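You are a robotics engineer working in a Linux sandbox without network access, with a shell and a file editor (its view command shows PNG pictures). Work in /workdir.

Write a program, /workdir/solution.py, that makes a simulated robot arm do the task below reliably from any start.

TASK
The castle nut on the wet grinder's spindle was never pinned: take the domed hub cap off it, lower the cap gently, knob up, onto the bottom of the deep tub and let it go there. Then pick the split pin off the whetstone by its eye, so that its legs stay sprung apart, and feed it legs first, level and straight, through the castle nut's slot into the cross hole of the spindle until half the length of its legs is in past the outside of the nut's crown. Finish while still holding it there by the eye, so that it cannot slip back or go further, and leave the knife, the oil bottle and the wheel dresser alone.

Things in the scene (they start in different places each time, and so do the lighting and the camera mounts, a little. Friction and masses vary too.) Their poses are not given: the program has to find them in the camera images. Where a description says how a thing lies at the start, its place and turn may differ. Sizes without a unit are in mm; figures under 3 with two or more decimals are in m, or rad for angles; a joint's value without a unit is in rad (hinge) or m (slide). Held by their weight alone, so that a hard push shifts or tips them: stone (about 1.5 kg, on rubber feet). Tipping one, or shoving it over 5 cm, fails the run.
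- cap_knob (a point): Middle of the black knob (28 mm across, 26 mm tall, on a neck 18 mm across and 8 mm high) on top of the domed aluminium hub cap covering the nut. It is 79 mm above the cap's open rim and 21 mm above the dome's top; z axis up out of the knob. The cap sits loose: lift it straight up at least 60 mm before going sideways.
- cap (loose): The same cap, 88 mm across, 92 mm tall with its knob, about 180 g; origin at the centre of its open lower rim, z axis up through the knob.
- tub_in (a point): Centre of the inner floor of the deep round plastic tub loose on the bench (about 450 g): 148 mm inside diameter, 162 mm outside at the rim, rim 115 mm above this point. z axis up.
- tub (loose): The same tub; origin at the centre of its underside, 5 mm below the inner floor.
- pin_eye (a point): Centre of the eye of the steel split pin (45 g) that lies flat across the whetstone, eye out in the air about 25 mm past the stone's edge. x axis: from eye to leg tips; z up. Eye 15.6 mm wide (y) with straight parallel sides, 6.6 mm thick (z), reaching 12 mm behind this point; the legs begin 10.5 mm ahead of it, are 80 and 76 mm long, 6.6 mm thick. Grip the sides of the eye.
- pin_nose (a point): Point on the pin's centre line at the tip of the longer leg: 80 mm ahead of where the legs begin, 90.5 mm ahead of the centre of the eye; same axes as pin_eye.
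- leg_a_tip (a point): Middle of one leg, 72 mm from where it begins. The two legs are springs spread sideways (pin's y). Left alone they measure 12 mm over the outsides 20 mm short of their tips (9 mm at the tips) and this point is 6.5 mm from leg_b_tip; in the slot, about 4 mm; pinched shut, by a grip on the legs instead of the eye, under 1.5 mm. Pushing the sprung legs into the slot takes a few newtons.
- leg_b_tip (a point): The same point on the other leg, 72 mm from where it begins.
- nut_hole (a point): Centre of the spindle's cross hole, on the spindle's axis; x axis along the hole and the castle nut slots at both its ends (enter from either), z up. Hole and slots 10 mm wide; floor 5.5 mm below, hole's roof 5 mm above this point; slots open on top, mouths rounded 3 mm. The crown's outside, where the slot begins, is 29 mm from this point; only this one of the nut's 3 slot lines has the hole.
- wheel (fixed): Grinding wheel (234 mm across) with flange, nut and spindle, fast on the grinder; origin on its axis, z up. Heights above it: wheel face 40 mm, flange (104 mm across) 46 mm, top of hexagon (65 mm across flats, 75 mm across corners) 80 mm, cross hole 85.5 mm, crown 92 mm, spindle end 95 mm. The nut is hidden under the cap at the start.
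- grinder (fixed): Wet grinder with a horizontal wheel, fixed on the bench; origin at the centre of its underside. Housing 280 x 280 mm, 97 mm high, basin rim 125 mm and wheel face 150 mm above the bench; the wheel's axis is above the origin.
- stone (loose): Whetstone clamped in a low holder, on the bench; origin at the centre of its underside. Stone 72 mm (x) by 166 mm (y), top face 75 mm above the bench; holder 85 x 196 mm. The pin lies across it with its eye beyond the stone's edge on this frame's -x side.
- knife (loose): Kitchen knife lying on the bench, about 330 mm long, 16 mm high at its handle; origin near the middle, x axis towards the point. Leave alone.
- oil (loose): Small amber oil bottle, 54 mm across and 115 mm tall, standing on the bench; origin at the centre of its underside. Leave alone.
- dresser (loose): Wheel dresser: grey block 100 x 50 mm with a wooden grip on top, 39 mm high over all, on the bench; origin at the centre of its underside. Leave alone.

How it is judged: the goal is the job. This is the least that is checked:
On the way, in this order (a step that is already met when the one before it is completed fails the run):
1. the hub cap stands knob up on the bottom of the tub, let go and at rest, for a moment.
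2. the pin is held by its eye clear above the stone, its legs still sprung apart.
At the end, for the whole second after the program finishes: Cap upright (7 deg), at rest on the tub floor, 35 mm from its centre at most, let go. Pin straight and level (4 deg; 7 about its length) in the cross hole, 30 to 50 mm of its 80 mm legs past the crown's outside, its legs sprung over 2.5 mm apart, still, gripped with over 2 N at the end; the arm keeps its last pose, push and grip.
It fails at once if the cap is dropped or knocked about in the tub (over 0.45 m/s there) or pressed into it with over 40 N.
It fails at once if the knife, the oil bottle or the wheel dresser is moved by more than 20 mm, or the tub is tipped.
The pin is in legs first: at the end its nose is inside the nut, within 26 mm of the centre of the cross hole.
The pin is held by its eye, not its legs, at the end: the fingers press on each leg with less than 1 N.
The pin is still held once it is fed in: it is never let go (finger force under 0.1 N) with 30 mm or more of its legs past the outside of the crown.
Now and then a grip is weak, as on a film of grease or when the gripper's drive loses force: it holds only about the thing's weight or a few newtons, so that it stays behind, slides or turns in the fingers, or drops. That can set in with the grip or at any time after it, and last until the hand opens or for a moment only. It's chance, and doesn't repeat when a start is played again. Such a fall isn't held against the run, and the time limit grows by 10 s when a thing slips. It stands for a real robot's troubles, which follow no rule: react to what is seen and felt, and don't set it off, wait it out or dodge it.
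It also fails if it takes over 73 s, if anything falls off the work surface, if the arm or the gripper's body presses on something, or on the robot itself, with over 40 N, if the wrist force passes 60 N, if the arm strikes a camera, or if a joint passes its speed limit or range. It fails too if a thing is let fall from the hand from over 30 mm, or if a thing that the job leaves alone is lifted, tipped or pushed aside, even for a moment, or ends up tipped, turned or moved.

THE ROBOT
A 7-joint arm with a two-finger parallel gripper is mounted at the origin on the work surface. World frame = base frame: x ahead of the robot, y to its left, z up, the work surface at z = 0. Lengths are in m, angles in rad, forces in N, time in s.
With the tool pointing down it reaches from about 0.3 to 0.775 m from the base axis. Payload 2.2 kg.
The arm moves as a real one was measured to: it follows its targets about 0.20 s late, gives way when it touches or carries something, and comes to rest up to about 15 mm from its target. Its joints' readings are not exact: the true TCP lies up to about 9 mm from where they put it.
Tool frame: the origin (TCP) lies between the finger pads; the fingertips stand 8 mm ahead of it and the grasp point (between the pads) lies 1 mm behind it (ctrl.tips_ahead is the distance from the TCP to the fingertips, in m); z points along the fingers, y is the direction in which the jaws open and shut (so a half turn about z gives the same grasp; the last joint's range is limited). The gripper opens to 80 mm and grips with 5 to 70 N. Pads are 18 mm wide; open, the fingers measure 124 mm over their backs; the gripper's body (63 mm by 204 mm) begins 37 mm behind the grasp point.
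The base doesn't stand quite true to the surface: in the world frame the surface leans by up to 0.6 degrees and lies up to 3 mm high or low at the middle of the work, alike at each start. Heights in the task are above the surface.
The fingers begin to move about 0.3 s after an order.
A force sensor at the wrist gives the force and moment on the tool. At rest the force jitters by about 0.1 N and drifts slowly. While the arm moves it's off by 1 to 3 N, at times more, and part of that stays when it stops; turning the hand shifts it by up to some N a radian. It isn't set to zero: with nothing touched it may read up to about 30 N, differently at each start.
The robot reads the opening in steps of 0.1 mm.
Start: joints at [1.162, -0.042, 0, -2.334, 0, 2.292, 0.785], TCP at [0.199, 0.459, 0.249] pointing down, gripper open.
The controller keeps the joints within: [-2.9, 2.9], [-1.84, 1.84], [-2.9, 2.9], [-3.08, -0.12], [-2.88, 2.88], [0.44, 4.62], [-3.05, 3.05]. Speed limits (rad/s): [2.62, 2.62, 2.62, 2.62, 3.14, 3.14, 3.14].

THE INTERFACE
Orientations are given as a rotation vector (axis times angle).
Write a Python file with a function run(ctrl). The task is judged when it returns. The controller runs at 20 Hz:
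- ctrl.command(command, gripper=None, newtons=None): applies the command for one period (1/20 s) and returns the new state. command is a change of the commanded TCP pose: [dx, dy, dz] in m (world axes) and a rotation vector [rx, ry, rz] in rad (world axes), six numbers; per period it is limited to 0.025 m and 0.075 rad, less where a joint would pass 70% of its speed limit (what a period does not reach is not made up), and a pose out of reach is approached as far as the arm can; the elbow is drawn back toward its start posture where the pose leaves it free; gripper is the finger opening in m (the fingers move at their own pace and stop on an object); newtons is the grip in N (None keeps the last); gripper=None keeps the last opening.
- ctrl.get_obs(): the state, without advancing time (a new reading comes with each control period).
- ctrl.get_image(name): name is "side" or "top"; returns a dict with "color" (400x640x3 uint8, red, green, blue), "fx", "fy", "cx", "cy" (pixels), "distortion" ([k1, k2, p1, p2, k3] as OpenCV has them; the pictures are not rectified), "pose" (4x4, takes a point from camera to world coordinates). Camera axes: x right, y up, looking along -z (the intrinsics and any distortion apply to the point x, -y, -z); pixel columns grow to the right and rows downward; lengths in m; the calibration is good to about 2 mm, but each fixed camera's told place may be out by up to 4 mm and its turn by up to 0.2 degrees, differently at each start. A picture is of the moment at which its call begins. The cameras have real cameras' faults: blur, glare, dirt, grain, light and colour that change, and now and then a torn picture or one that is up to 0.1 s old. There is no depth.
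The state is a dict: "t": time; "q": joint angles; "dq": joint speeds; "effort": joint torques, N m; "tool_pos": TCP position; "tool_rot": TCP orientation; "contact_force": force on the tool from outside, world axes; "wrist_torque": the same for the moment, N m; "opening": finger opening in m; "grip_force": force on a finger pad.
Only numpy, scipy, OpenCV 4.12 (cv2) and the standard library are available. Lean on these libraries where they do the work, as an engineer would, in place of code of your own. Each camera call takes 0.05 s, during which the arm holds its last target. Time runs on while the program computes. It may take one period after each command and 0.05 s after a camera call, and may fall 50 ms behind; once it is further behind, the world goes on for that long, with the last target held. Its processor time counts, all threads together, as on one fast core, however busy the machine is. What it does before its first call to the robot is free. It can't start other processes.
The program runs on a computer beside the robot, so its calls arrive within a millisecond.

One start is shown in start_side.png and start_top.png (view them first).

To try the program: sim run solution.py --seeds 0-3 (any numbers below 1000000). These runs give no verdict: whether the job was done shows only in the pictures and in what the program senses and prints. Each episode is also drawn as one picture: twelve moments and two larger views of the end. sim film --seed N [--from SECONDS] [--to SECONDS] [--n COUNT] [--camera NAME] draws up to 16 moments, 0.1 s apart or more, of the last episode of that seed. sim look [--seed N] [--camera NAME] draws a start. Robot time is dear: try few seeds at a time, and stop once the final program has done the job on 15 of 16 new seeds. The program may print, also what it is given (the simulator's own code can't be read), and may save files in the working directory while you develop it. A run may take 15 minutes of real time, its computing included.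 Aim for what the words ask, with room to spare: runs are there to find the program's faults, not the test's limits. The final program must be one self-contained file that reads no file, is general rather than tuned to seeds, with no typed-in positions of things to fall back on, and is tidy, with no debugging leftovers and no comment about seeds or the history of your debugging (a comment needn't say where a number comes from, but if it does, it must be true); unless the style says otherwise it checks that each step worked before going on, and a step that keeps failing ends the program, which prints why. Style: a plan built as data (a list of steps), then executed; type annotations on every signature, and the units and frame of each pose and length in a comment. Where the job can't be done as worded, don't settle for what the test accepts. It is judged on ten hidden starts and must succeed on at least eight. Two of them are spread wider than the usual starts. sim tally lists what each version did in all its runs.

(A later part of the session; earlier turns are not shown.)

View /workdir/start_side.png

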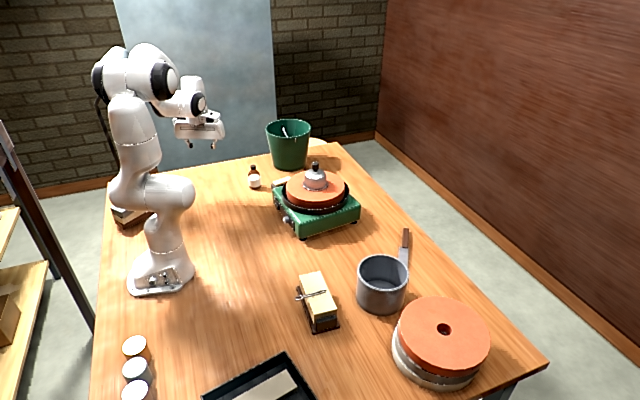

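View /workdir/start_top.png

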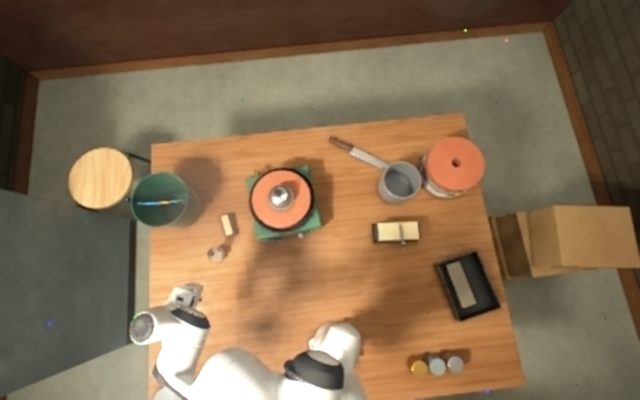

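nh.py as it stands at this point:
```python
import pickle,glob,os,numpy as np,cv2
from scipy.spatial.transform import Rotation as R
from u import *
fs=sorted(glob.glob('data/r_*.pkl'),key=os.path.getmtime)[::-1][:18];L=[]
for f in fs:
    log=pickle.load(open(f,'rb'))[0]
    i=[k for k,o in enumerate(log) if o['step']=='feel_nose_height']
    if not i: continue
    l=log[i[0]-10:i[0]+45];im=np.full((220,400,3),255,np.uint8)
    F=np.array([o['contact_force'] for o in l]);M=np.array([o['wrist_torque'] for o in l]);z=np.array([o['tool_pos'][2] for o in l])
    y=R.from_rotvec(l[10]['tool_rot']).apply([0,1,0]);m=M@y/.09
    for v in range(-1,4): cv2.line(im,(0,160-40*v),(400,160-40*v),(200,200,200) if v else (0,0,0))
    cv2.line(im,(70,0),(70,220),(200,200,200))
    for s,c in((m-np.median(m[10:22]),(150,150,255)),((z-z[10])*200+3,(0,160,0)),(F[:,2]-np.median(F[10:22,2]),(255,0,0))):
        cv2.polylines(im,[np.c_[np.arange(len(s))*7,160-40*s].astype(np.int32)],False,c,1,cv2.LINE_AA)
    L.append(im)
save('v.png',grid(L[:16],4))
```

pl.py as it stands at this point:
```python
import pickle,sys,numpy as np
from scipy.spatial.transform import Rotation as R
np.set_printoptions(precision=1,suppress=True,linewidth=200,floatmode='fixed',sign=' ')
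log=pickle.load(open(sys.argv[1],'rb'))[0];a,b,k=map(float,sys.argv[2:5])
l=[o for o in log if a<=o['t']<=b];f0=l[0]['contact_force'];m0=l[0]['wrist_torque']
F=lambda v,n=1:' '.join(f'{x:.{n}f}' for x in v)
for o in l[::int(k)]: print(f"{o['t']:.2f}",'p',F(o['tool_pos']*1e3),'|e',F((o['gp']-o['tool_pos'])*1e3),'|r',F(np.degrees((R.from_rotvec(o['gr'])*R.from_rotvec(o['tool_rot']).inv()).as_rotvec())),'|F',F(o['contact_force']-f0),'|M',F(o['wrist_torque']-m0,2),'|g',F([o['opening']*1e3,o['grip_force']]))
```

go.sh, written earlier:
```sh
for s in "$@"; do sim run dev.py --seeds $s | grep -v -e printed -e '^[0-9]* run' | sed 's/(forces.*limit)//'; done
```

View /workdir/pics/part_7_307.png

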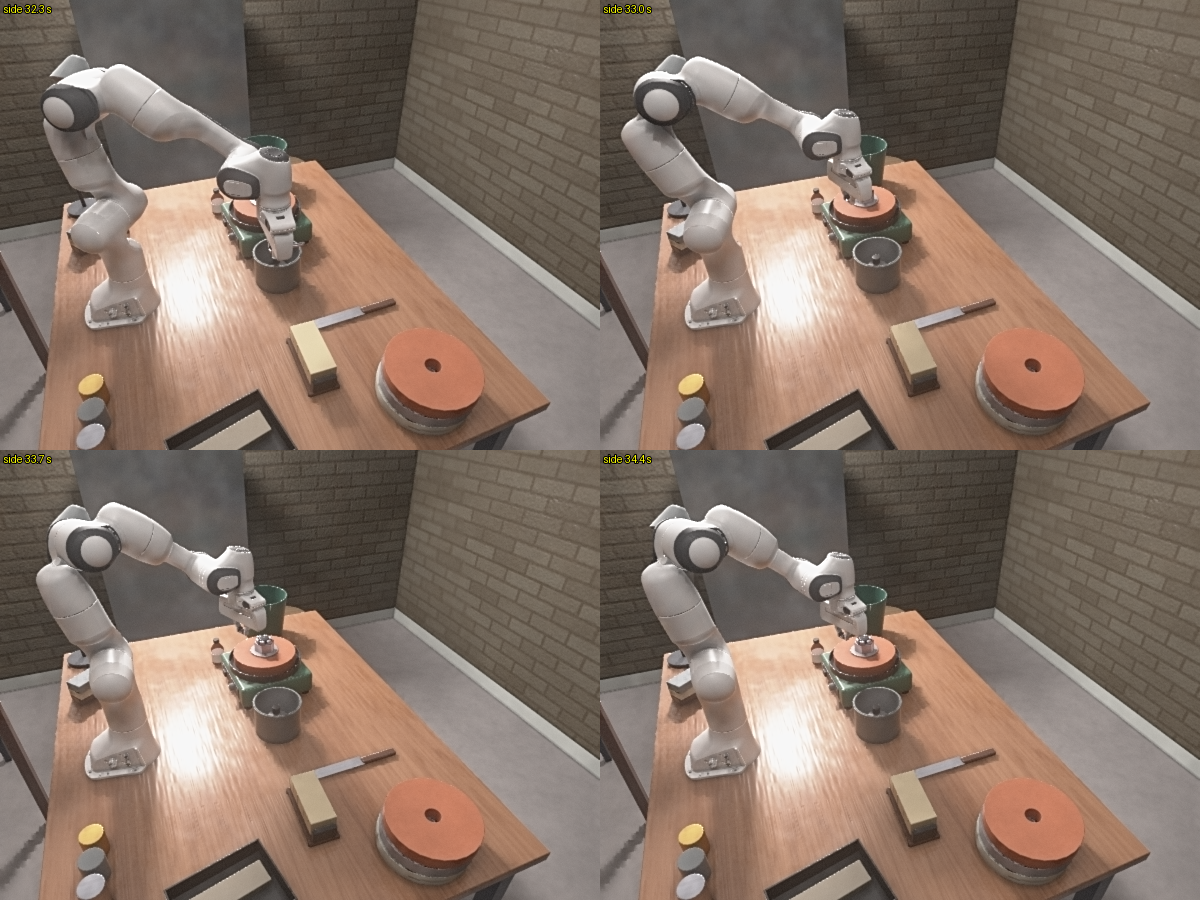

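```bash
cd /workdir && A=$(sim film --seed 307 --from 34.2 --to 36.3 --n 4 --camera side|cut -d' ' -f2); B=$(sim film --seed 300 --from 34.0 --to 36.1 --n 4 --camera side|cut -d' ' -f2);  C=$(sim film --seed 304 --from 35.7 --to 37.8 --n 4 --camera side|cut -d' ' -f2); python3 - $A $B $C <<'E'
import sys,cv2,numpy as np
rows=[]
for f,(x,y) in zip(sys.argv[1:],((250,180),(290,190),(280,190))):
    im=cv2.imread(f);rows.append(np.hstack([cv2.resize(im[y+j-45:y+j+45,x+i-45:x+i+45],None,fx=4.5,fy=4.5,interpolation=cv2.INTER_CUBIC) for j in(0,450) for i in(0,600)]))
cv2.imwrite('v.png',np.vstack(rows))
E
```

View /workdir/v.png

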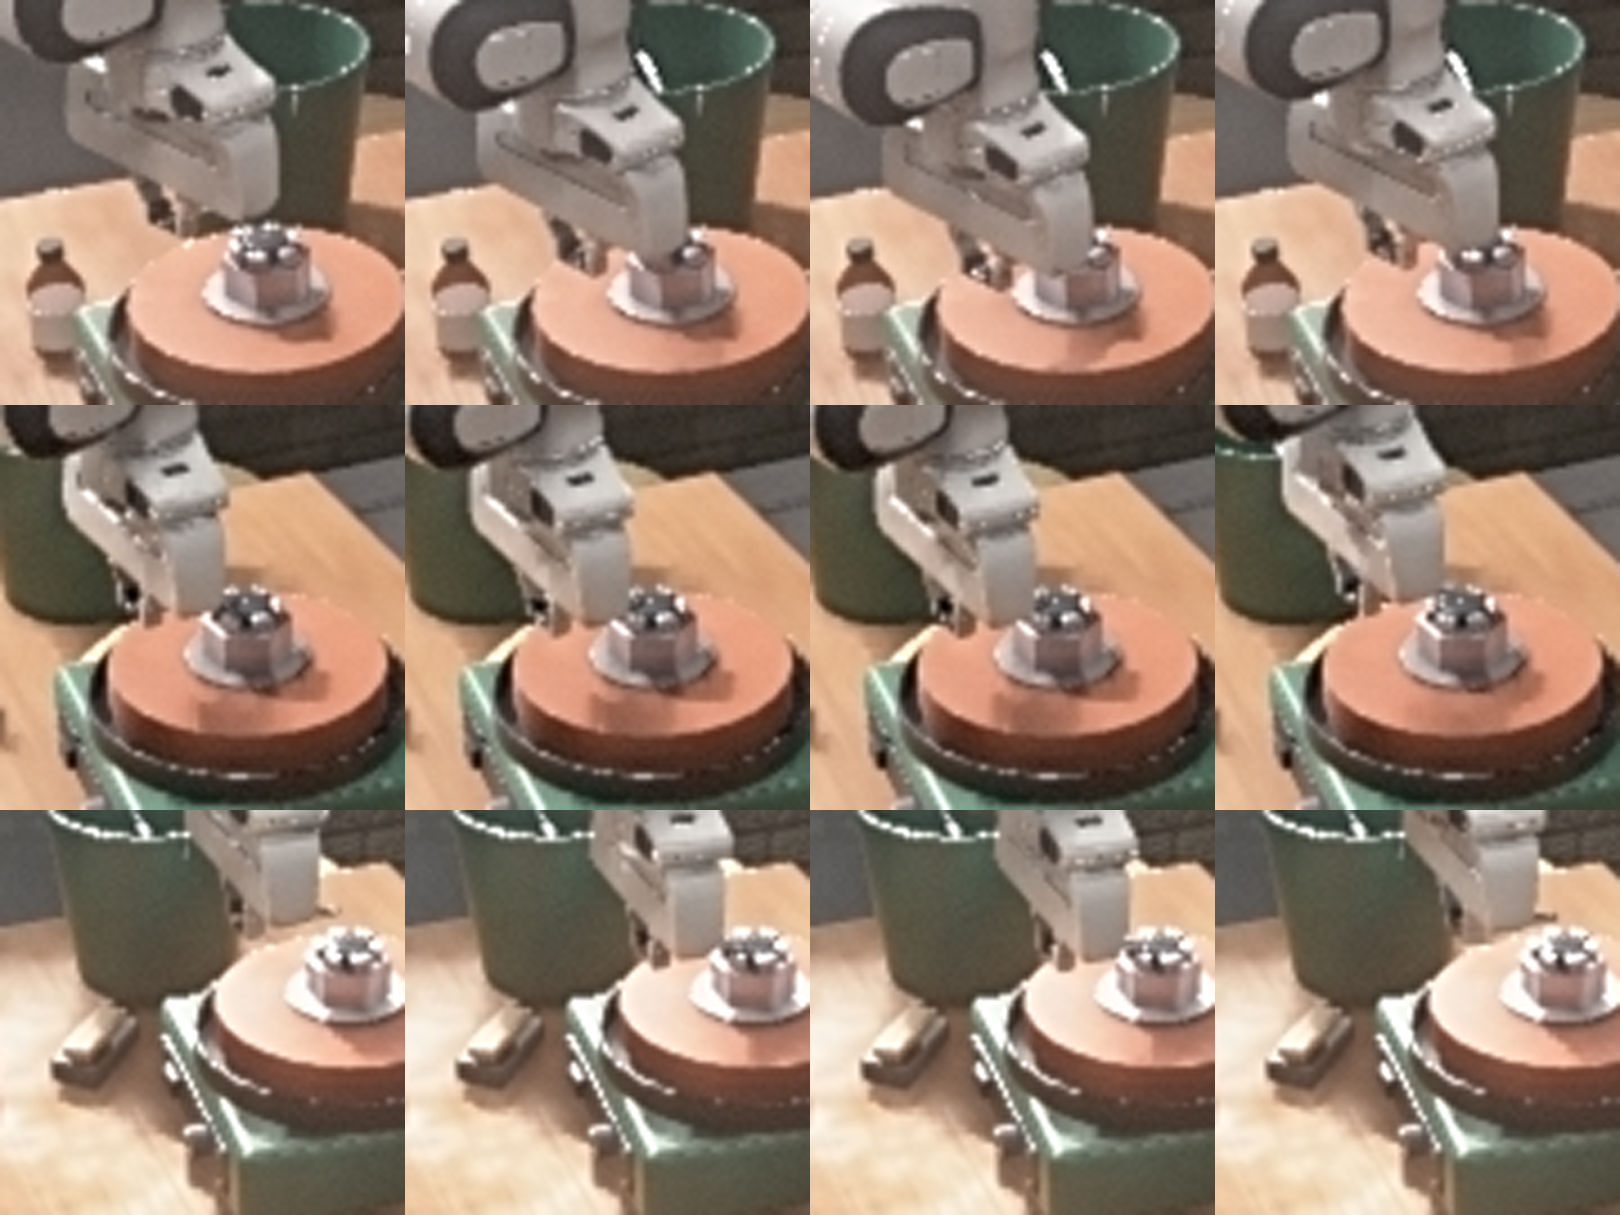

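```bash
cd /workdir && python3 - <<'E'
import pickle,numpy as np
np.set_printoptions(precision=2,suppress=True,linewidth=200)
for f in 'f_4','f_5','f_6','f_7','r_2850371':
    log=pickle.load(open(f'data/{f}.pkl','rb'))[0]
    l=[o for o in log if o['step']=='carry_pin'][:14]
    print(l[0]['t'],np.array([o['contact_force'][2] for o in l]))
E
sh go.sh 307 300; python3 nh.py
```

```text
32.0583 [-4.21 -4.14 -4.61 -4.98 -5.63 -6.04 -5.88 -7.5  -6.51 -6.81 -5.68 -6.07 -5.19 -4.27]
31.9917 [-4.15 -4.01 -4.36 -5.42 -5.62 -6.13 -6.48 -5.87 -8.58 -8.1  -6.03 -5.52 -5.76 -5.75]
32.1 [-4.49 -4.25 -4.54 -5.11 -5.58 -5.87 -8.11 -7.25 -6.85 -6.83 -6.97 -6.45 -4.65 -1.95]
32.0333 [-4.17 -4.36 -4.49 -5.11 -5.61 -6.26 -6.63 -7.86 -8.62 -7.28 -6.97 -6.4  -5.67 -4.06]
32.0 [-4.1  -4.11 -4.62 -5.28 -5.81 -6.31 -6.61 -6.28 -8.74 -6.88 -5.83 -5.63 -5.69 -5.26]
seed 307: ran (59.32 s, 0.22 s of it while the program computed)
  peaks : {'wrist_N': 14.11, 'joint_speed': 0.58}
    0.0 survey  key 2765248 wheel [502.1 224.8] tub [457.6 -48.5] stone [ 425.9 -407. ] -3 pin -6
    5.9 grip_knob  [89.8° 27.27 50N]
    10.3 put_cap_in_tub  off [1.7 0.  1.3] z 94.1
    17.5 centre_on_crown  [85.9° 57.78 40N] [26.1° 57.78 40N] off [ 7.5 -4.2  1.3] z 204.5 slot 26.2
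    21.3 gauge_flats  [4.2° 67.36 14N] [-11.9° 67.50 15N] slot 26.2
    27.7 straddle_eye  grasp-eye [ 5.4 -1.5  6.3]
    30.2 square_jaws_to_eye  [-5.9° 17.14 8N] [-15.7° 15.53 8N]
    30.7 grip_eye  [-15.9° 14.71 70N]
    36.1 s, feel the nose's height: the pin droops in the fingers
    45.3 square_jaws_to_eye  [87.2° 15.53 8N]
    45.8 grip_eye  [87.0° 14.58 70N]
    52.6 feel_nose_height  nose [90.5  0.  10.2] pitch 2.3
    56.0 feed_pin  <26° [10.   0.1 -0. ] t=56.0>
    57.7 hold_pin  nose [90.5  0.  10.2] w 14.58 70N
    Done: the pin is held with about 40 mm of its legs in the nut.
seed 307 drawn, picture: /workdir/pics/film_106_307.png
seed 300: ran (54.23 s, 0.53 s of it while the program computed)
  peaks : {'wrist_N': 10.87, 'joint_speed': 0.44}
    0.0 survey  key 2727289 wheel [622.4 165.1] tub [ 502.5 -430.3] stone [ 517.1 -156.4] 7 pin -1
    6.1 grip_knob  [90.1° 27.27 50N]
    6.6 s, put the cap in the tub: it slipped in the fingers
    16.8 grip_knob  [89.9° 27.27 50N]
    22.1 put_cap_in_tub  off [2.9 0.  2.7] z 98.6
    30.0 centre_on_crown  [69.5° 57.91 40N] [9.6° 57.91 40N] off [ 9.  -1.6  2.7] z 205.5 slot 9.7
    33.8 gauge_flats  [-12.3° 68.58 15N] [-28.4° 66.42 15N] slot 9.7
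    39.7 straddle_eye  grasp-eye [ 6.9 -0.6  4.4]
    41.0 square_jaws_to_eye  [-1.5° 15.53 8N]
    41.5 grip_eye  [-1.2° 14.71 70N]
    47.5 feel_nose_height  nose [90.5  0.   2.2] pitch 0.6
    50.8 feed_pin  <7° [10.1 -0.5  0.2] t=50.8>
    52.6 hold_pin  nose [90.5  0.   2.2] w 14.71 70N
    Done: the pin is held with about 40 mm of its legs in the nut.
seed 300 drawn, picture: /workdir/pics/film_107_300.png
```

```bash
cd /workdir && cp data/r_2765248.pkl data/d_307.pkl; python3 pl.py data/d_307.pkl 30 32 2; echo; python3 pl.py data/d_307.pkl 34.6 36.8 1;echo;  python3 pl.py data/d_307.pkl 49.8 51.7 1; python3 pl.py data/r_2727289.pkl 5.9 7 2
```

```text
30.02 p 371.2 -391.5 84.9 |e -0.3 -0.5 -0.2 |r 0.0 -0.0 -0.2 |F 0.0 0.0 0.0 |M 0.00 0.00 0.00 |g 20.8 0.0
30.12 p 370.7 -392.1 84.9 |e 0.2 -0.0 -0.2 |r 0.0 -0.0 -0.1 |F -0.3 0.0 -0.3 |M 0.01 -0.01 0.01 |g 15.5 8.0
30.22 p 370.7 -392.0 84.9 |e 0.2 -0.0 -0.2 |r 0.0 -0.0 -0.1 |F -0.9 -0.1 -0.2 |M 0.00 0.06 -0.01 |g 15.5 8.0
30.32 p 370.8 -392.0 84.9 |e 0.2 -0.1 -0.2 |r 0.0 -0.0 -0.1 |F -0.6 0.2 -0.0 |M 0.03 0.03 0.00 |g 14.7 70.0
30.42 p 370.8 -392.0 84.9 |e 0.1 -0.1 -0.2 |r 0.0 -0.0 -0.0 |F -0.7 0.3 0.2 |M 0.00 0.07 -0.01 |g 14.7 70.0
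30.52 p 370.9 -391.9 84.9 |e 0.1 -0.2 -0.2 |r -0.0 0.0 -0.0 |F -0.6 -0.2 -0.1 |M -0.02 0.05 -0.00 |g 14.7 70.0
30.62 p 370.8 -391.9 84.8 |e 0.1 -0.2 -0.2 |r -0.0 0.0 0.0 |F -0.5 0.2 0.3 |M -0.02 0.04 -0.01 |g 14.7 69.9
30.72 p 370.9 -391.9 84.8 |e 0.1 -0.2 -0.2 |r -0.1 0.1 0.1 |F -0.9 0.1 0.4 |M -0.03 0.06 0.00 |g 14.7 69.9
30.82 p 370.9 -391.9 84.8 |e 0.0 -0.2 -0.2 |r -0.1 0.1 0.1 |F -1.2 0.1 0.1 |M -0.02 0.10 0.00 |g 14.7 70.0
30.92 p 371.1 -392.0 85.0 |e -0.1 -0.1 0.4 |r -0.0 0.0 0.0 |F -0.8 -0.4 -0.7 |M -0.01 0.04 -0.00 |g 14.7 70.0
31.02 p 371.3 -392.0 88.5 |e -0.4 -0.1 2.0 |r -0.0 -0.2 -0.1 |F -0.3 -0.5 -2.0 |M -0.00 0.04 -0.01 |g 14.7 69.9
31.12 p 372.1 -391.9 101.7 |e -1.2 -0.2 2.5 |r -0.1 -0.2 -0.1 |F -1.2 -0.3 -1.1 |M -0.01 0.03 -0.01 |g 14.7 69.9
31.22 p 373.7 -392.3 128.1 |e -2.8 0.2 0.4 |r -0.2 -0.1 -0.2 |F 0.5 -1.5 -0.4 |M -0.02 0.02 0.01 |g 14.7 69.9
31.32 p 375.1 -392.6 164.2 |e -4.2 0.6 -2.7 |r -0.2 -0.0 -0.2 |F -1.2 0.6 -0.9 |M -0.03 -0.01 -0.01 |g 14.7 69.9
31.42 p 374.5 -392.0 202.6 |e -3.6 -0.0 -4.5 |r -0.1 0.2 -0.1 |F -0.7 -0.3 0.3 |M -0.01 0.01 -0.01 |g 14.7 69.9
31.52 p 373.1 -391.7 236.0 |e -2.2 -0.4 -5.0 |r -0.1 0.2 -0.3 |F 0.7 -1.1 0.8 |M -0.01 0.05 0.01 |g 14.7 70.0
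31.62 p 373.0 -391.6 259.2 |e -2.0 -0.3 -3.8 |r 0.1 0.5 -0.0 |F -0.3 -0.9 2.2 |M -0.07 0.02 -0.02 |g 14.7 69.9
31.72 p 372.6 -388.4 269.6 |e -1.4 -1.2 -0.4 |r 0.0 0.4 -0.2 |F -1.5 -0.1 -0.2 |M -0.11 0.12 -0.01 |g 14.7 69.9
31.82 p 374.7 -378.3 271.7 |e -2.7 -2.0 2.5 |r -0.2 0.1 -0.4 |F -1.2 -1.6 -0.3 |M -0.25 0.02 -0.01 |g 14.7 69.9
31.92 p 379.2 -357.4 271.2 |e -5.4 -3.2 3.8 |r -0.5 -0.1 -0.4 |F 0.8 -2.4 -1.4 |M -0.23 0.05 0.00 |g 14.7 69.9

34.62 p 421.4 176.5 238.4 |e 1.6 1.5 0.5 |r 0.0 -0.4 0.3 |F 0.0 0.0 0.0 |M 0.00 0.00 0.00 |g 14.7 70.0
34.67 p 421.3 176.7 235.8 |e 1.7 1.3 0.6 |r 0.0 -0.4 0.2 |F -1.0 0.3 -1.0 |M 0.04 0.03 -0.00 |g 14.7 70.0
34.72 p 422.4 176.9 233.4 |e 0.7 1.0 0.4 |r 0.0 -0.0 -0.0 |F -0.3 0.6 -0.3 |M 0.05 -0.08 0.03 |g 14.7 70.0
34.77 p 423.2 177.1 231.1 |e -0.1 0.9 0.2 |r 0.0 0.2 0.0 |F 0.1 0.3 0.7 |M 0.07 -0.14 0.03 |g 14.7 70.0
34.82 p 422.6 177.0 228.5 |e 0.5 0.9 0.3 |r 0.0 0.0 0.2 |F 0.6 0.9 0.4 |M 0.04 -0.06 0.01 |g 14.7 70.0
34.87 p 421.6 176.8 226.0 |e 1.4 1.2 0.4 |r 0.0 -0.3 0.3 |F 0.0 0.1 2.7 |M 0.08 -0.13 -0.00 |g 14.7 70.0
34.92 p 421.9 176.8 224.4 |e 1.2 1.1 -0.5 |r -0.0 -0.3 0.2 |F -0.2 -0.2 2.5 |M 0.08 -0.03 -0.01 |g 14.6 70.0
34.97 p 423.8 177.2 223.5 |e -0.8 0.7 -2.2 |r -0.1 0.3 0.1 |F 0.8 0.5 3.1 |M 0.15 -0.17 0.03 |g 14.6 70.0
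35.02 p 425.3 177.7 222.7 |e -2.3 0.3 -3.8 |r -0.2 0.7 -0.0 |F 1.0 0.3 3.1 |M 0.23 -0.43 0.03 |g 14.6 70.0
35.07 p 425.2 177.8 222.4 |e -2.2 0.1 -3.5 |r -0.2 0.7 0.1 |F 0.6 -0.1 4.1 |M 0.19 -0.31 0.01 |g 14.6 70.0
35.12 p 424.8 177.9 222.2 |e -1.7 0.0 -3.3 |r -0.2 0.6 0.2 |F 1.2 0.5 4.3 |M 0.23 -0.41 0.00 |g 14.6 70.0
35.17 p 424.5 178.1 221.8 |e -1.5 -0.2 -3.0 |r -0.2 0.5 0.1 |F 0.1 -0.2 4.6 |M 0.12 -0.29 -0.01 |g 14.6 70.0
35.22 p 424.5 178.1 221.8 |e -1.5 -0.2 -3.0 |r -0.2 0.5 0.1 |F 0.5 -0.0 5.0 |M 0.13 -0.31 -0.00 |g 14.6 70.0
35.27 p 424.5 178.2 221.9 |e -1.4 -0.3 -3.0 |r -0.2 0.5 0.1 |F 0.8 0.3 4.4 |M 0.18 -0.40 -0.02 |g 14.6 70.0
35.32 p 424.5 178.2 221.9 |e -1.4 -0.3 -3.1 |r -0.3 0.5 0.1 |F 1.3 0.4 4.4 |M 0.21 -0.48 -0.01 |g 14.6 70.0
35.37 p 424.4 178.3 221.9 |e -1.3 -0.4 -3.0 |r -0.3 0.5 0.1 |F 1.2 0.5 4.4 |M 0.19 -0.47 -0.01 |g 14.6 70.0
35.42 p 424.3 178.4 221.8 |e -1.2 -0.4 -2.9 |r -0.3 0.5 0.1 |F 1.2 0.1 4.8 |M 0.21 -0.50 -0.02 |g 14.6 70.0
35.47 p 424.2 178.4 221.6 |e -1.2 -0.5 -2.8 |r -0.3 0.4 0.1 |F 1.1 0.3 5.1 |M 0.21 -0.50 -0.03 |g 14.6 70.0
35.52 p 424.2 178.4 221.5 |e -1.1 -0.5 -2.6 |r -0.2 0.4 0.0 |F 1.4 0.6 5.2 |M 0.25 -0.55 -0.01 |g 14.6 70.0
35.57 p 424.1 178.4 221.3 |e -1.1 -0.4 -2.5 |r -0.2 0.4 0.0 |F 1.6 0.4 5.1 |M 0.26 -0.56 -0.02 |g 14.6 70.0
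35.62 p 424.0 178.3 221.2 |e -1.0 -0.4 -2.3 |r -0.2 0.4 0.0 |F 1.7 0.4 5.4 |M 0.27 -0.55 -0.02 |g 14.6 70.0
35.67 p 424.0 178.3 221.0 |e -0.9 -0.4 -2.2 |r -0.2 0.3 0.0 |F 1.7 0.7 5.6 |M 0.28 -0.58 -0.02 |g 14.6 70.0
35.72 p 424.0 178.3 220.9 |e -0.9 -0.4 -2.0 |r -0.2 0.3 0.0 |F 1.1 0.3 5.8 |M 0.27 -0.55 -0.01 |g 14.6 70.0
35.77 p 423.9 178.2 220.6 |e -0.9 -0.3 -2.2 |r -0.2 0.3 0.0 |F 1.5 1.0 6.1 |M 0.31 -0.61 -0.01 |g 14.6 70.0
35.82 p 423.8 178.1 220.2 |e -0.8 -0.2 -2.4 |r -0.1 0.3 0.0 |F 1.6 1.0 6.0 |M 0.34 -0.64 0.00 |g 14.6 70.0
35.87 p 423.8 178.1 220.0 |e -0.7 -0.2 -2.6 |r -0.1 0.2 0.1 |F 1.7 0.6 6.2 |M 0.36 -0.64 -0.01 |g 14.6 70.0
35.92 p 423.8 178.1 219.7 |e -0.7 -0.1 -2.9 |r -0.1 0.2 0.0 |F 0.9 0.2 6.7 |M 0.31 -0.56 -0.00 |g 14.6 70.0
35.97 p 423.8 178.0 219.5 |e -0.8 -0.0 -3.2 |r -0.1 0.2 0.0 |F 0.9 0.3 6.7 |M 0.30 -0.55 0.01 |g 14.6 70.0
36.02 p 423.8 177.9 219.3 |e -0.8 0.1 -3.4 |r -0.1 0.2 0.0 |F 0.6 0.1 7.0 |M 0.29 -0.50 0.01 |g 14.6 70.0
36.07 p 423.8 177.8 219.0 |e -0.8 0.1 -3.6 |r -0.0 0.2 0.0 |F 0.4 0.3 7.3 |M 0.26 -0.44 0.01 |g 14.6 70.0
36.12 p 423.8 177.9 218.6 |e 0.1 -0.1 0.3 |r -0.0 -0.0 0.0 |F -0.0 -0.2 7.6 |M 0.24 -0.39 0.00 |g 14.6 70.0
36.17 p 423.8 178.0 218.4 |e 0.1 -0.1 0.5 |r -0.0 -0.0 0.0 |F -0.5 0.1 6.6 |M 0.25 -0.36 0.00 |g 14.6 70.0
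36.22 p 424.1 177.9 219.1 |e -0.3 -0.1 -0.2 |r -0.1 0.0 0.1 |F 0.3 0.2 6.2 |M 0.24 -0.29 0.02 |g 14.6 70.0
36.27 p 424.2 177.8 219.5 |e -0.4 0.0 -0.5 |r -0.1 0.1 0.0 |F 1.4 0.8 5.5 |M 0.42 -0.60 0.04 |g 14.6 70.0
36.32 p 424.2 177.9 219.5 |e -0.3 -0.1 -0.5 |r -0.1 0.1 0.0 |F -0.1 -0.1 6.4 |M 0.19 -0.30 0.01 |g 14.6 70.0
36.37 p 424.1 178.1 219.5 |e -0.3 -0.2 -0.5 |r -0.1 0.1 -0.0 |F -0.2 -0.1 6.0 |M 0.18 -0.31 0.01 |g 14.6 70.0
36.42 p 424.1 178.1 219.5 |e -0.3 -0.3 -0.5 |r -0.1 0.1 -0.0 |F 0.1 0.1 5.7 |M 0.19 -0.32 -0.00 |g 14.6 70.0
36.47 p 424.2 178.0 219.5 |e -0.3 -0.2 -0.6 |r -0.1 0.1 0.0 |F 0.4 0.4 5.7 |M 0.23 -0.37 0.01 |g 14.6 70.0
36.52 p 424.2 177.8 219.5 |e -0.4 0.0 -0.6 |r -0.1 0.1 0.0 |F 0.6 0.1 6.0 |M 0.27 -0.41 0.01 |g 14.6 70.0
36.57 p 424.3 177.7 219.6 |e -0.4 0.1 -0.6 |r -0.1 0.1 0.0 |F 0.6 0.3 5.9 |M 0.27 -0.39 0.02 |g 14.6 70.0
36.62 p 424.2 177.9 219.6 |e -0.4 -0.1 -0.5 |r -0.1 0.1 -0.0 |F 0.7 0.1 5.9 |M 0.20 -0.34 0.01 |g 14.6 70.0
36.67 p 424.1 178.1 219.8 |e -0.3 -0.3 -0.1 |r -0.1 0.1 -0.0 |F 1.1 0.5 4.8 |M 0.30 -0.55 -0.01 |g 14.6 70.0
36.72 p 424.1 178.3 221.2 |e -0.3 -0.4 0.2 |r -0.1 -0.0 -0.0 |F 0.9 0.4 3.7 |M 0.27 -0.49 -0.00 |g 14.6 70.0
36.77 p 424.0 178.1 224.3 |e -0.2 -0.3 0.3 |r 0.0 -0.3 -0.0 |F -0.1 -0.1 1.7 |M 0.18 -0.26 0.00 |g 14.6 70.0

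49.82 p 424.2 176.7 248.9 |e -1.2 1.2 0.4 |r 0.1 0.5 -0.0 |F 0.0 0.0 0.0 |M 0.00 0.00 0.00 |g 14.6 70.0
49.87 p 423.2 176.3 246.2 |e -0.2 1.6 0.5 |r 0.2 0.1 0.0 |F -0.5 -1.1 -0.6 |M -0.08 0.15 -0.01 |g 14.6 70.0
49.92 p 421.7 176.1 243.1 |e 1.4 1.8 1.1 |r 0.2 -0.3 0.0 |F -1.6 -1.3 -1.7 |M -0.06 0.23 -0.01 |g 14.6 70.0
49.97 p 421.2 176.4 240.3 |e 1.9 1.5 1.4 |r 0.1 -0.4 0.0 |F -1.8 -0.3 -1.1 |M -0.04 0.30 -0.02 |g 14.6 70.0
50.02 p 422.7 176.9 238.2 |e 0.4 1.0 1.1 |r 0.0 0.1 -0.0 |F -0.6 0.5 -0.3 |M -0.00 0.15 0.00 |g 14.6 70.0
50.07 p 423.9 176.9 236.2 |e -0.9 1.0 0.5 |r 0.1 0.4 -0.0 |F -0.7 -0.1 -0.7 |M -0.02 0.07 -0.01 |g 14.6 70.0
50.12 p 423.5 176.6 233.9 |e -0.4 1.3 0.4 |r 0.2 0.2 0.1 |F -0.1 -0.3 0.4 |M -0.06 0.12 -0.01 |g 14.6 70.0
50.17 p 422.2 176.4 231.1 |e 0.9 1.5 0.7 |r 0.2 -0.1 0.1 |F -0.3 -0.4 -0.8 |M -0.04 0.16 -0.01 |g 14.6 70.0
50.22 p 421.2 176.4 228.2 |e 1.8 1.5 1.0 |r 0.1 -0.4 0.1 |F -1.8 -0.2 -1.4 |M -0.09 0.31 -0.02 |g 14.6 70.0
50.27 p 422.2 176.8 225.9 |e 0.8 1.1 0.9 |r 0.0 -0.1 -0.0 |F -2.2 -0.4 -0.5 |M -0.00 0.17 -0.02 |g 14.6 70.0
50.32 p 423.5 176.9 223.9 |e -0.4 1.0 0.3 |r 0.0 0.3 -0.0 |F -0.9 -0.8 -2.2 |M -0.03 0.07 -0.01 |g 14.6 70.0
50.37 p 423.5 176.8 223.2 |e -0.4 1.1 1.1 |r 0.0 0.2 0.0 |F -0.6 0.2 -0.9 |M -0.02 0.14 -0.01 |g 14.6 70.0
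50.42 p 422.7 176.6 222.9 |e 0.3 1.4 1.3 |r 0.1 0.0 0.0 |F -1.1 -0.2 -0.6 |M -0.04 0.18 -0.02 |g 14.6 70.0
50.47 p 422.1 176.5 222.5 |e 1.0 1.4 1.7 |r 0.1 -0.2 0.0 |F -1.5 -0.7 -1.2 |M -0.08 0.25 -0.01 |g 14.6 70.0
50.52 p 422.1 176.8 222.6 |e 0.9 1.1 1.1 |r 0.1 -0.2 -0.0 |F -1.5 -0.4 -1.0 |M -0.04 0.21 0.00 |g 14.6 70.0
50.57 p 422.4 177.3 222.9 |e 0.7 0.7 0.3 |r -0.0 -0.2 -0.0 |F -0.8 0.0 -0.3 |M -0.03 0.18 -0.01 |g 14.6 70.0
50.62 p 422.5 177.6 223.1 |e 0.5 0.3 -0.3 |r -0.0 -0.1 0.0 |F -0.7 0.5 -0.4 |M -0.03 0.15 -0.00 |g 14.6 70.0
50.67 p 422.4 177.7 222.7 |e 0.6 0.2 -0.5 |r -0.1 -0.2 0.0 |F -1.2 0.6 -0.4 |M -0.01 0.16 -0.01 |g 14.6 70.0
50.72 p 422.3 177.6 222.1 |e 0.8 0.3 -0.3 |r 0.0 -0.3 -0.0 |F -1.4 0.1 -0.9 |M -0.04 0.17 0.00 |g 14.6 70.0
50.77 p 422.4 177.5 221.4 |e 0.7 0.4 -0.1 |r 0.1 -0.3 -0.0 |F -1.6 0.1 -0.9 |M -0.06 0.19 -0.01 |g 14.6 70.0
50.82 p 422.7 177.6 220.8 |e 0.3 0.3 -0.0 |r 0.1 -0.2 -0.0 |F -1.3 0.2 -1.1 |M -0.06 0.17 -0.02 |g 14.6 70.0
50.87 p 423.1 177.8 220.3 |e -0.1 0.1 -0.1 |r 0.0 -0.2 0.0 |F -0.6 0.3 -1.0 |M -0.04 0.14 -0.01 |g 14.6 70.0
50.92 p 423.2 178.0 219.9 |e -0.2 -0.0 -0.1 |r -0.0 -0.1 0.0 |F -1.1 0.2 0.0 |M -0.01 0.14 -0.00 |g 14.6 70.0
50.97 p 422.8 177.7 219.2 |e 0.2 0.2 0.0 |r -0.0 -0.2 0.0 |F -1.1 0.2 -0.2 |M -0.03 0.17 -0.02 |g 14.6 70.0
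51.02 p 422.4 177.3 218.5 |e 0.7 0.6 0.3 |r 0.1 -0.2 -0.1 |F -0.6 -0.1 -0.8 |M -0.06 0.19 -0.01 |g 14.6 70.0
51.07 p 422.2 177.1 217.9 |e 0.8 0.8 0.4 |r 0.1 -0.2 -0.0 |F -1.2 0.1 -0.6 |M -0.06 0.20 -0.01 |g 14.6 70.0
51.12 p 422.4 177.3 217.5 |e 0.6 0.6 0.3 |r 0.1 -0.1 0.0 |F -1.1 0.2 -0.5 |M -0.04 0.17 -0.01 |g 14.6 70.0
51.17 p 422.7 177.6 217.2 |e 0.4 0.3 0.1 |r 0.0 -0.0 0.0 |F -0.8 0.2 -0.4 |M -0.03 0.15 -0.02 |g 14.6 70.0
51.22 p 422.6 177.7 216.8 |e 0.5 0.3 -0.1 |r -0.0 -0.0 0.0 |F -0.6 -0.1 0.0 |M -0.00 0.13 -0.02 |g 14.6 70.0
51.27 p 422.5 177.6 216.4 |e 0.6 0.4 -0.2 |r 0.1 -0.1 -0.0 |F -0.9 -0.5 0.5 |M 0.02 0.09 -0.01 |g 14.6 70.0
51.32 p 422.6 177.5 216.1 |e 0.5 0.4 -0.4 |r 0.1 -0.1 -0.0 |F -1.2 -0.1 0.0 |M -0.02 0.16 -0.01 |g 14.6 70.0
51.37 p 423.0 177.6 216.0 |e 0.1 0.4 -0.7 |r 0.0 0.1 0.0 |F -0.9 -0.2 0.7 |M -0.01 0.14 -0.01 |g 14.6 70.0
51.42 p 423.2 177.7 215.8 |e -0.2 0.2 -1.0 |r -0.0 0.1 0.1 |F -1.3 0.1 0.6 |M -0.01 0.13 -0.01 |g 14.6 70.0
51.47 p 423.1 177.7 215.4 |e -0.1 0.2 -1.2 |r -0.0 0.1 0.0 |F -1.0 0.3 1.0 |M 0.05 0.02 -0.00 |g 14.6 70.0
51.52 p 423.1 177.7 215.1 |e -0.0 0.2 -1.4 |r -0.0 0.1 -0.0 |F -0.9 0.1 0.7 |M 0.05 0.00 -0.00 |g 14.6 70.0
51.57 p 423.1 177.8 215.2 |e -0.0 0.2 -1.1 |r -0.0 0.1 -0.0 |F -1.1 -0.1 1.2 |M 0.01 0.08 -0.02 |g 14.6 70.0
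51.62 p 423.2 177.8 215.5 |e -0.2 0.1 -0.5 |r -0.1 0.1 -0.0 |F -1.3 0.0 0.3 |M -0.03 0.15 -0.01 |g 14.6 70.0
51.67 p 423.5 177.9 216.5 |e -0.5 0.1 0.3 |r -0.1 0.1 -0.0 |F -0.8 -0.3 -0.8 |M -0.03 0.16 0.00 |g 14.6 70.0
5.91 p 623.7 164.2 245.2 |e -0.4 0.9 -1.5 |r -0.2 0.2 0.2 |F 0.0 0.0 0.0 |M 0.00 0.00 0.00 |g 33.3 1.4
6.01 p 624.1 164.0 247.0 |e -0.2 1.1 -3.3 |r -0.1 0.4 0.0 |F -0.6 0.4 -2.4 |M -0.09 -0.13 0.01 |g 27.3 49.6
6.11 p 624.6 164.7 246.2 |e -0.5 0.3 -2.5 |r -0.1 0.4 -0.1 |F -1.6 0.1 0.0 |M -0.15 0.28 -0.00 |g 27.3 49.5
6.21 p 626.2 165.5 246.5 |e -2.1 -0.5 -2.8 |r -0.1 0.5 -0.2 |F -1.3 -0.0 -2.0 |M -0.02 0.11 0.02 |g 27.8 11.1
6.31 p 626.2 165.8 246.0 |e -2.2 -0.7 -1.6 |r -0.1 0.4 -0.2 |F -1.1 -0.1 -2.2 |M -0.07 0.03 0.03 |g 27.9 7.9
6.41 p 625.9 165.8 248.6 |e -1.8 -0.8 0.6 |r 0.1 0.1 -0.1 |F -2.3 -0.1 -5.1 |M -0.06 0.29 0.02 |g 27.9 7.8
6.51 p 626.2 166.7 261.1 |e -2.1 -1.6 0.8 |r 0.2 -0.2 -0.1 |F -2.5 0.5 -4.8 |M -0.02 0.28 0.02 |g 25.2 0.4
6.61 p 626.1 167.5 284.6 |e 0.2 -0.3 -12.7 |r -0.1 0.1 0.0 |F -3.7 0.2 -2.8 |M -0.00 0.56 0.02 |g 6.1 0.0
6.71 p 624.8 167.2 306.6 |e 1.5 0.0 -34.7 |r -0.1 0.2 -0.0 |F -4.9 0.6 2.3 |M -0.10 0.76 0.01 |g 0.7 0.0
6.81 p 625.1 168.3 302.1 |e 1.2 -1.0 -30.2 |r -0.3 0.7 -0.1 |F -3.9 0.5 2.5 |M -0.00 0.63 0.02 |g 0.4 0.0
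6.91 p 623.6 167.6 273.4 |e 2.7 -0.4 -1.5 |r -0.0 -0.2 -0.1 |F -3.1 0.3 -5.7 |M -0.05 0.67 0.02 |g 2.6 0.0
```

```bash
cd /workdir && A=$(sim film --seed 307 --from 30.7 --to 31.6 --n 4 --camera side|cut -d' ' -f2); B=$(sim film --seed 307 --from 33.9 --to 36.0 --n 4 --camera side|cut -d' ' -f2);  C=$(sim film --seed 307 --from 39 --to 42 --n 4 --camera side|cut -d' ' -f2); cat > cr.py <<'E'
import sys,cv2,numpy as np
rows=[]
for f,(x,y) in zip(sys.argv[2:],eval(sys.argv[1])):
    im=cv2.imread(f);rows.append(np.hstack([cv2.resize(im[y+j-45:y+j+45,x+i-45:x+i+45],None,fx=4.5,fy=4.5,interpolation=cv2.INTER_CUBIC) for j in(0,450) for i in(0,600)]))
cv2.imwrite('v.png',np.vstack(rows))
E
python3 cr.py '(305,335),(250,180),(310,320)' $A $B $C;  python3 pl.py data/d_307.pkl 30.7 34.7 1 | sed 's/.*|g//' | sort | uniq -c
```

View /workdir/v.png

```text
     25  14.7 69.9
     53  14.7 70.0
      1  15.3 22.1
      1  15.5 4.5
```

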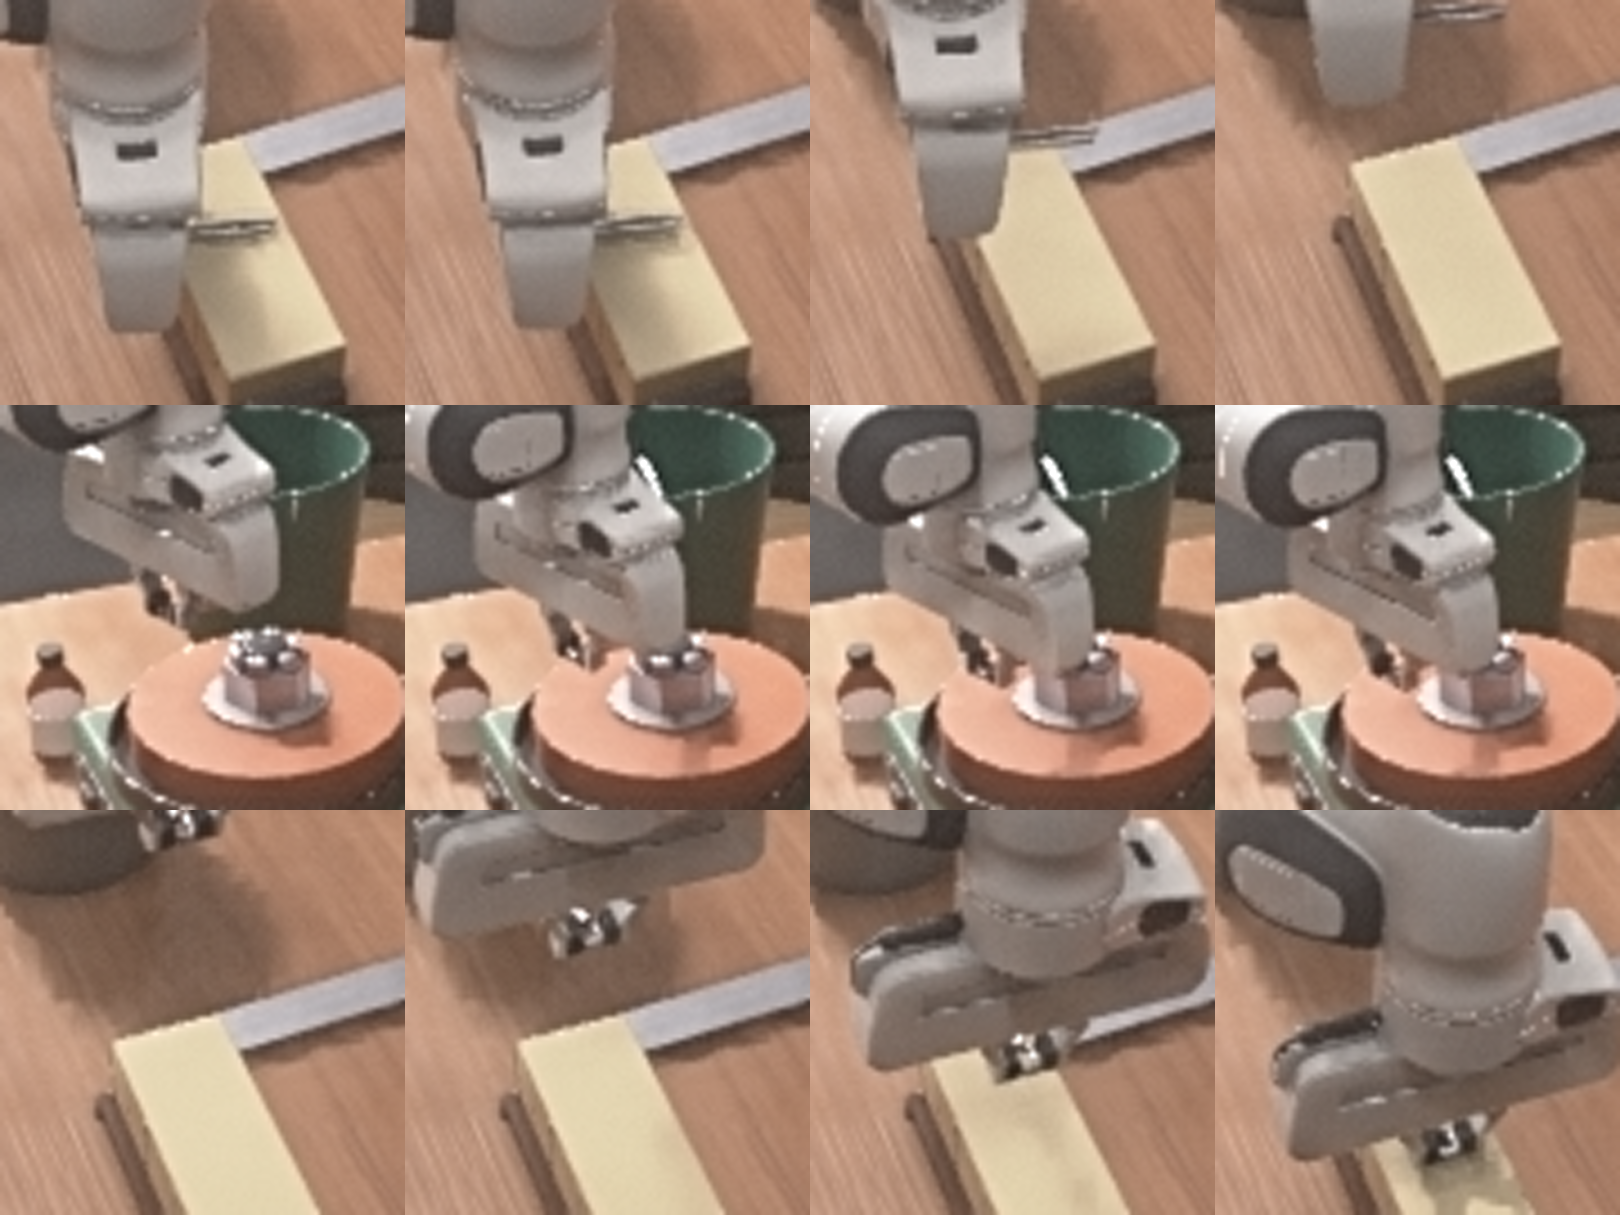

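```bash
cd /workdir && sim run solution.py --seeds 312-315 | grep -v -e printed | sed 's/(forces.*limit)//'; sim tally | tail -3
python3 - <<'E'
import glob,cv2,numpy as np,os
L=[]
for s in range(300,316):
    f=sorted(glob.glob(f'pics/film_*_{s}.png'),key=os.path.getmtime)[0]
    im=cv2.resize(cv2.imread(f)[790:1075,790:1030],None,fx=1.7,fy=1.7,interpolation=cv2.INTER_CUBIC);cv2.putText(im,str(s),(5,20),0,.7,(0,255,255),2);L.append(im)
cv2.imwrite('v.png',np.vstack([np.hstack(L[i:i+4]) for i in range(0,16,4)]))
E
```

View /workdir/v.png

```text
seed 312: ran (42.73 s, 0.23 s of it while the program computed)
  peaks : {'wrist_N': 12.1, 'joint_speed': 0.46}
    Done: the pin is held with about 40 mm of its legs in the nut.
seed 313: ran (44.01 s, 0.26 s of it while the program computed)
  peaks : {'wrist_N': 11.29, 'joint_speed': 0.4}
    Done: the pin is held with about 40 mm of its legs in the nut.
seed 314: ran (44.8 s, 0.25 s of it while the program computed)
  peaks : {'wrist_N': 11.0, 'joint_speed': 0.41}
    Done: the pin is held with about 40 mm of its legs in the nut.
seed 315: ran (43.55 s, 0.25 s of it while the program computed)
  peaks : {'wrist_N': 11.34, 'joint_speed': 0.47}
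    Done: the pin is held with about 40 mm of its legs in the nut.
seed 312 drawn, picture: /workdir/pics/film_111_312.png
seed 313 drawn, picture: /workdir/pics/film_111_313.png
seed 314 drawn, picture: /workdir/pics/film_111_314.png
seed 315 drawn, picture: /workdir/pics/film_111_315.png
4 run
version 24, dev.py: 2 runs, on seeds 1,4; peak wrist force 37 N, highest fall 188 mm, largest shift of a thing to be left alone 2 mm
version 25, solution.py as it stands: 16 runs, on seeds 300-315; peak wrist force 15 N, highest fall 1 mm, largest shift of a thing to be left alone 2 mm
version 26, dev.py: 3 runs, on seeds 300,306-307; peak wrist force 14 N, highest fall 2 mm, largest shift of a thing to be left alone 2 mm
```

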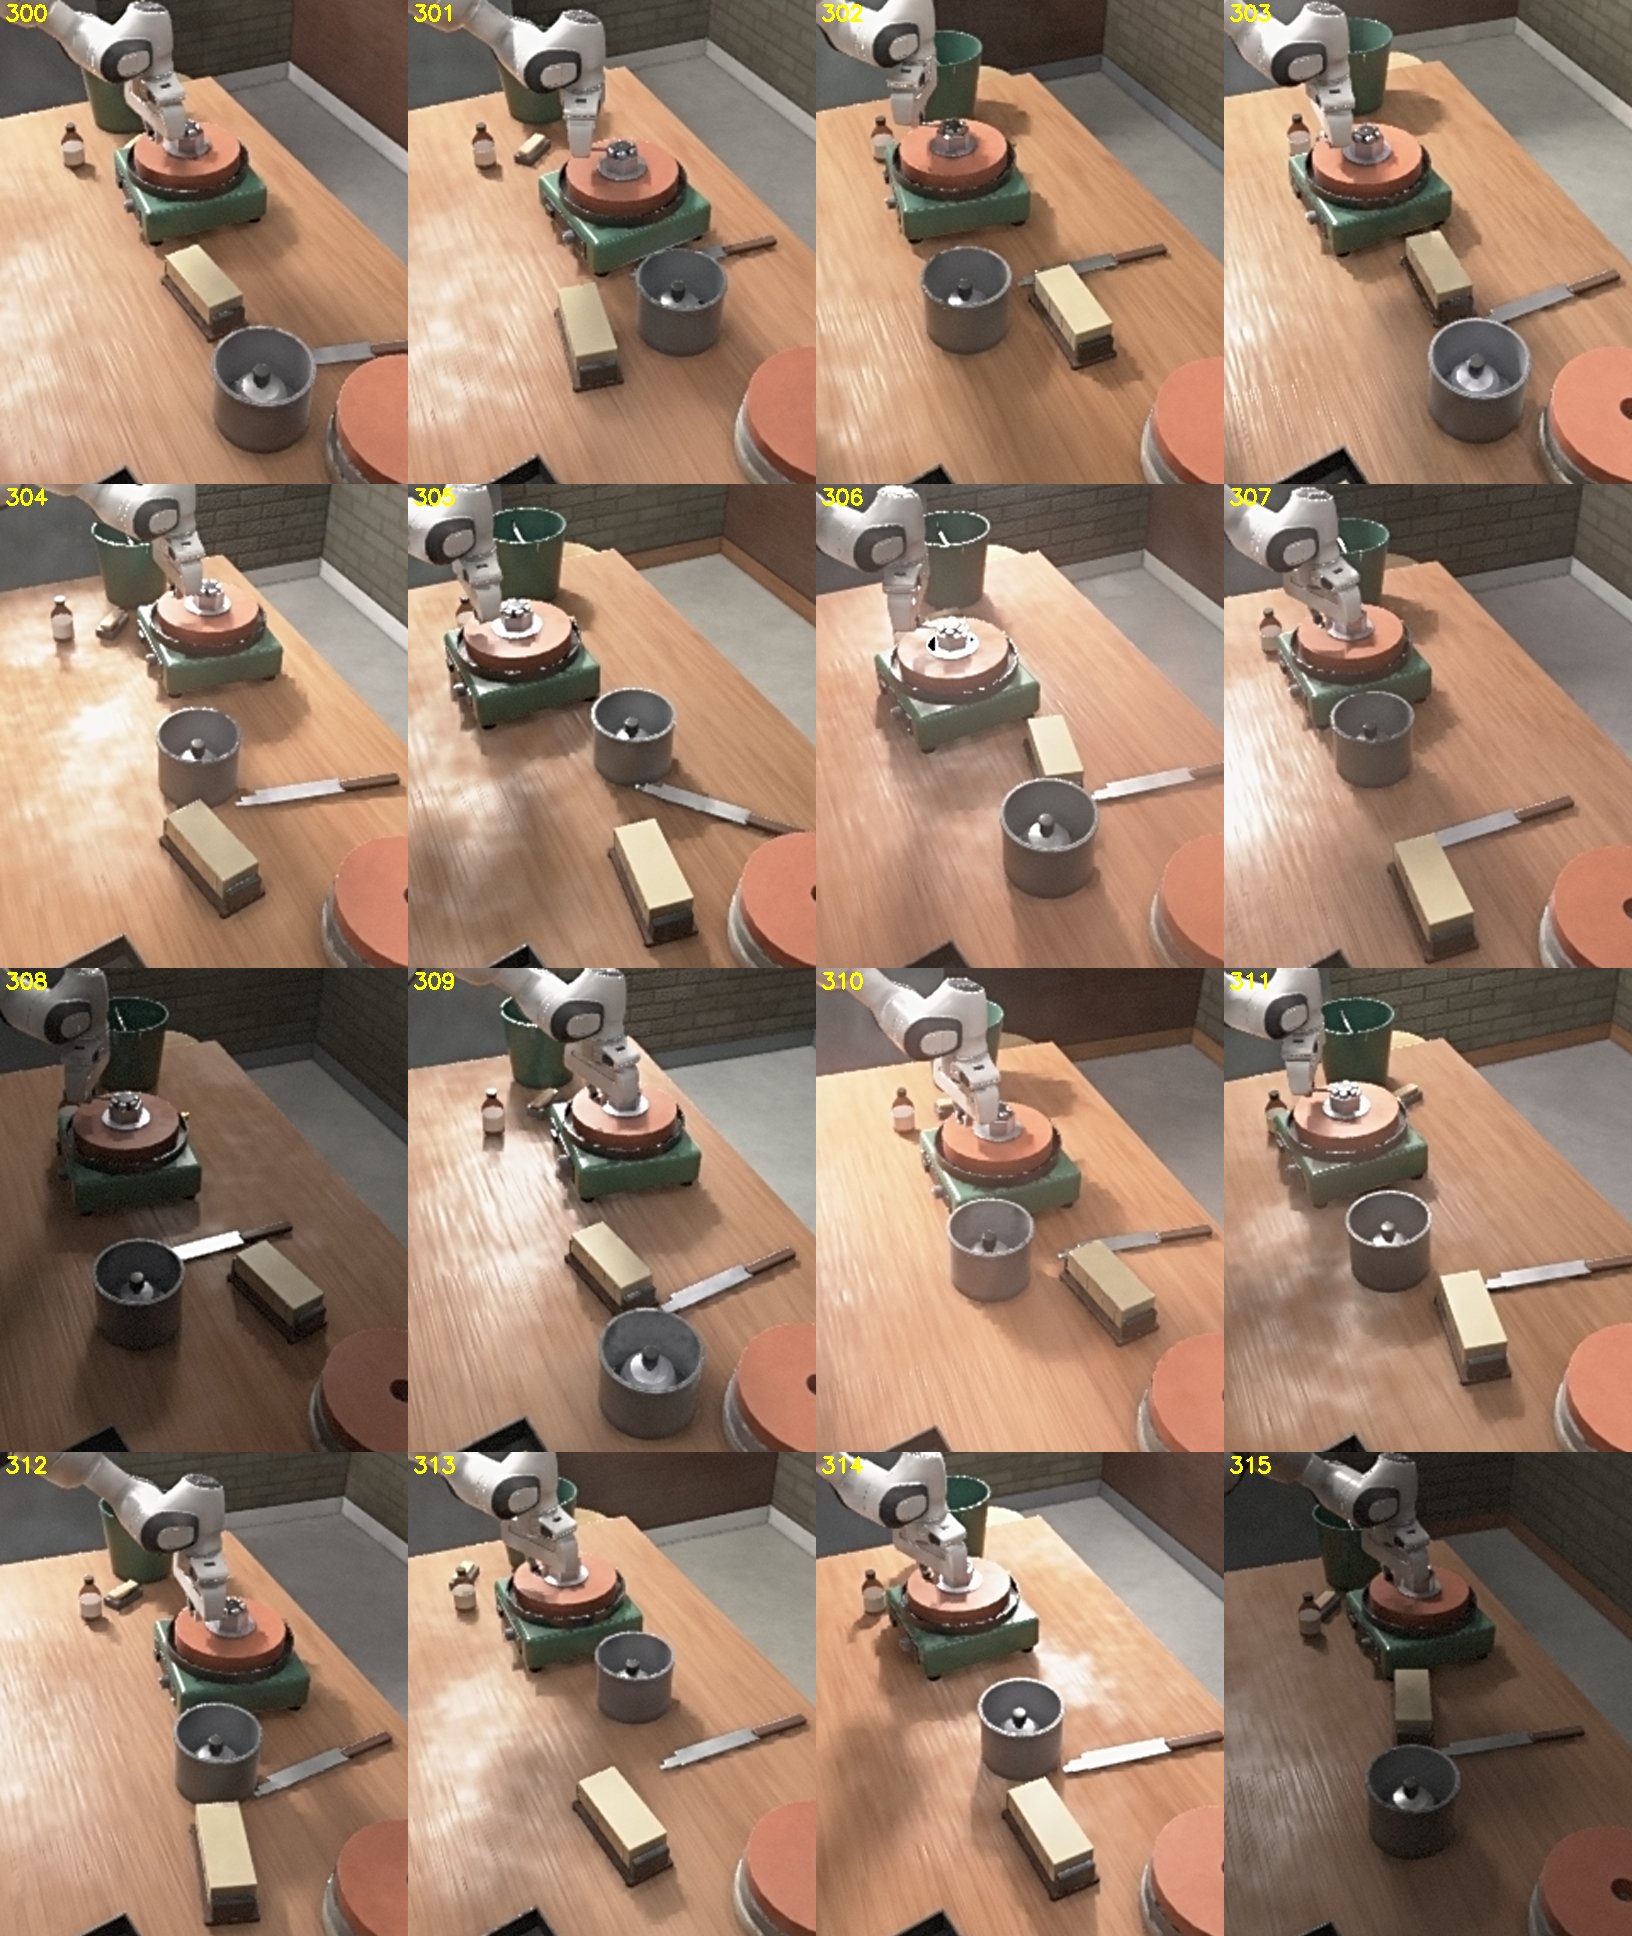

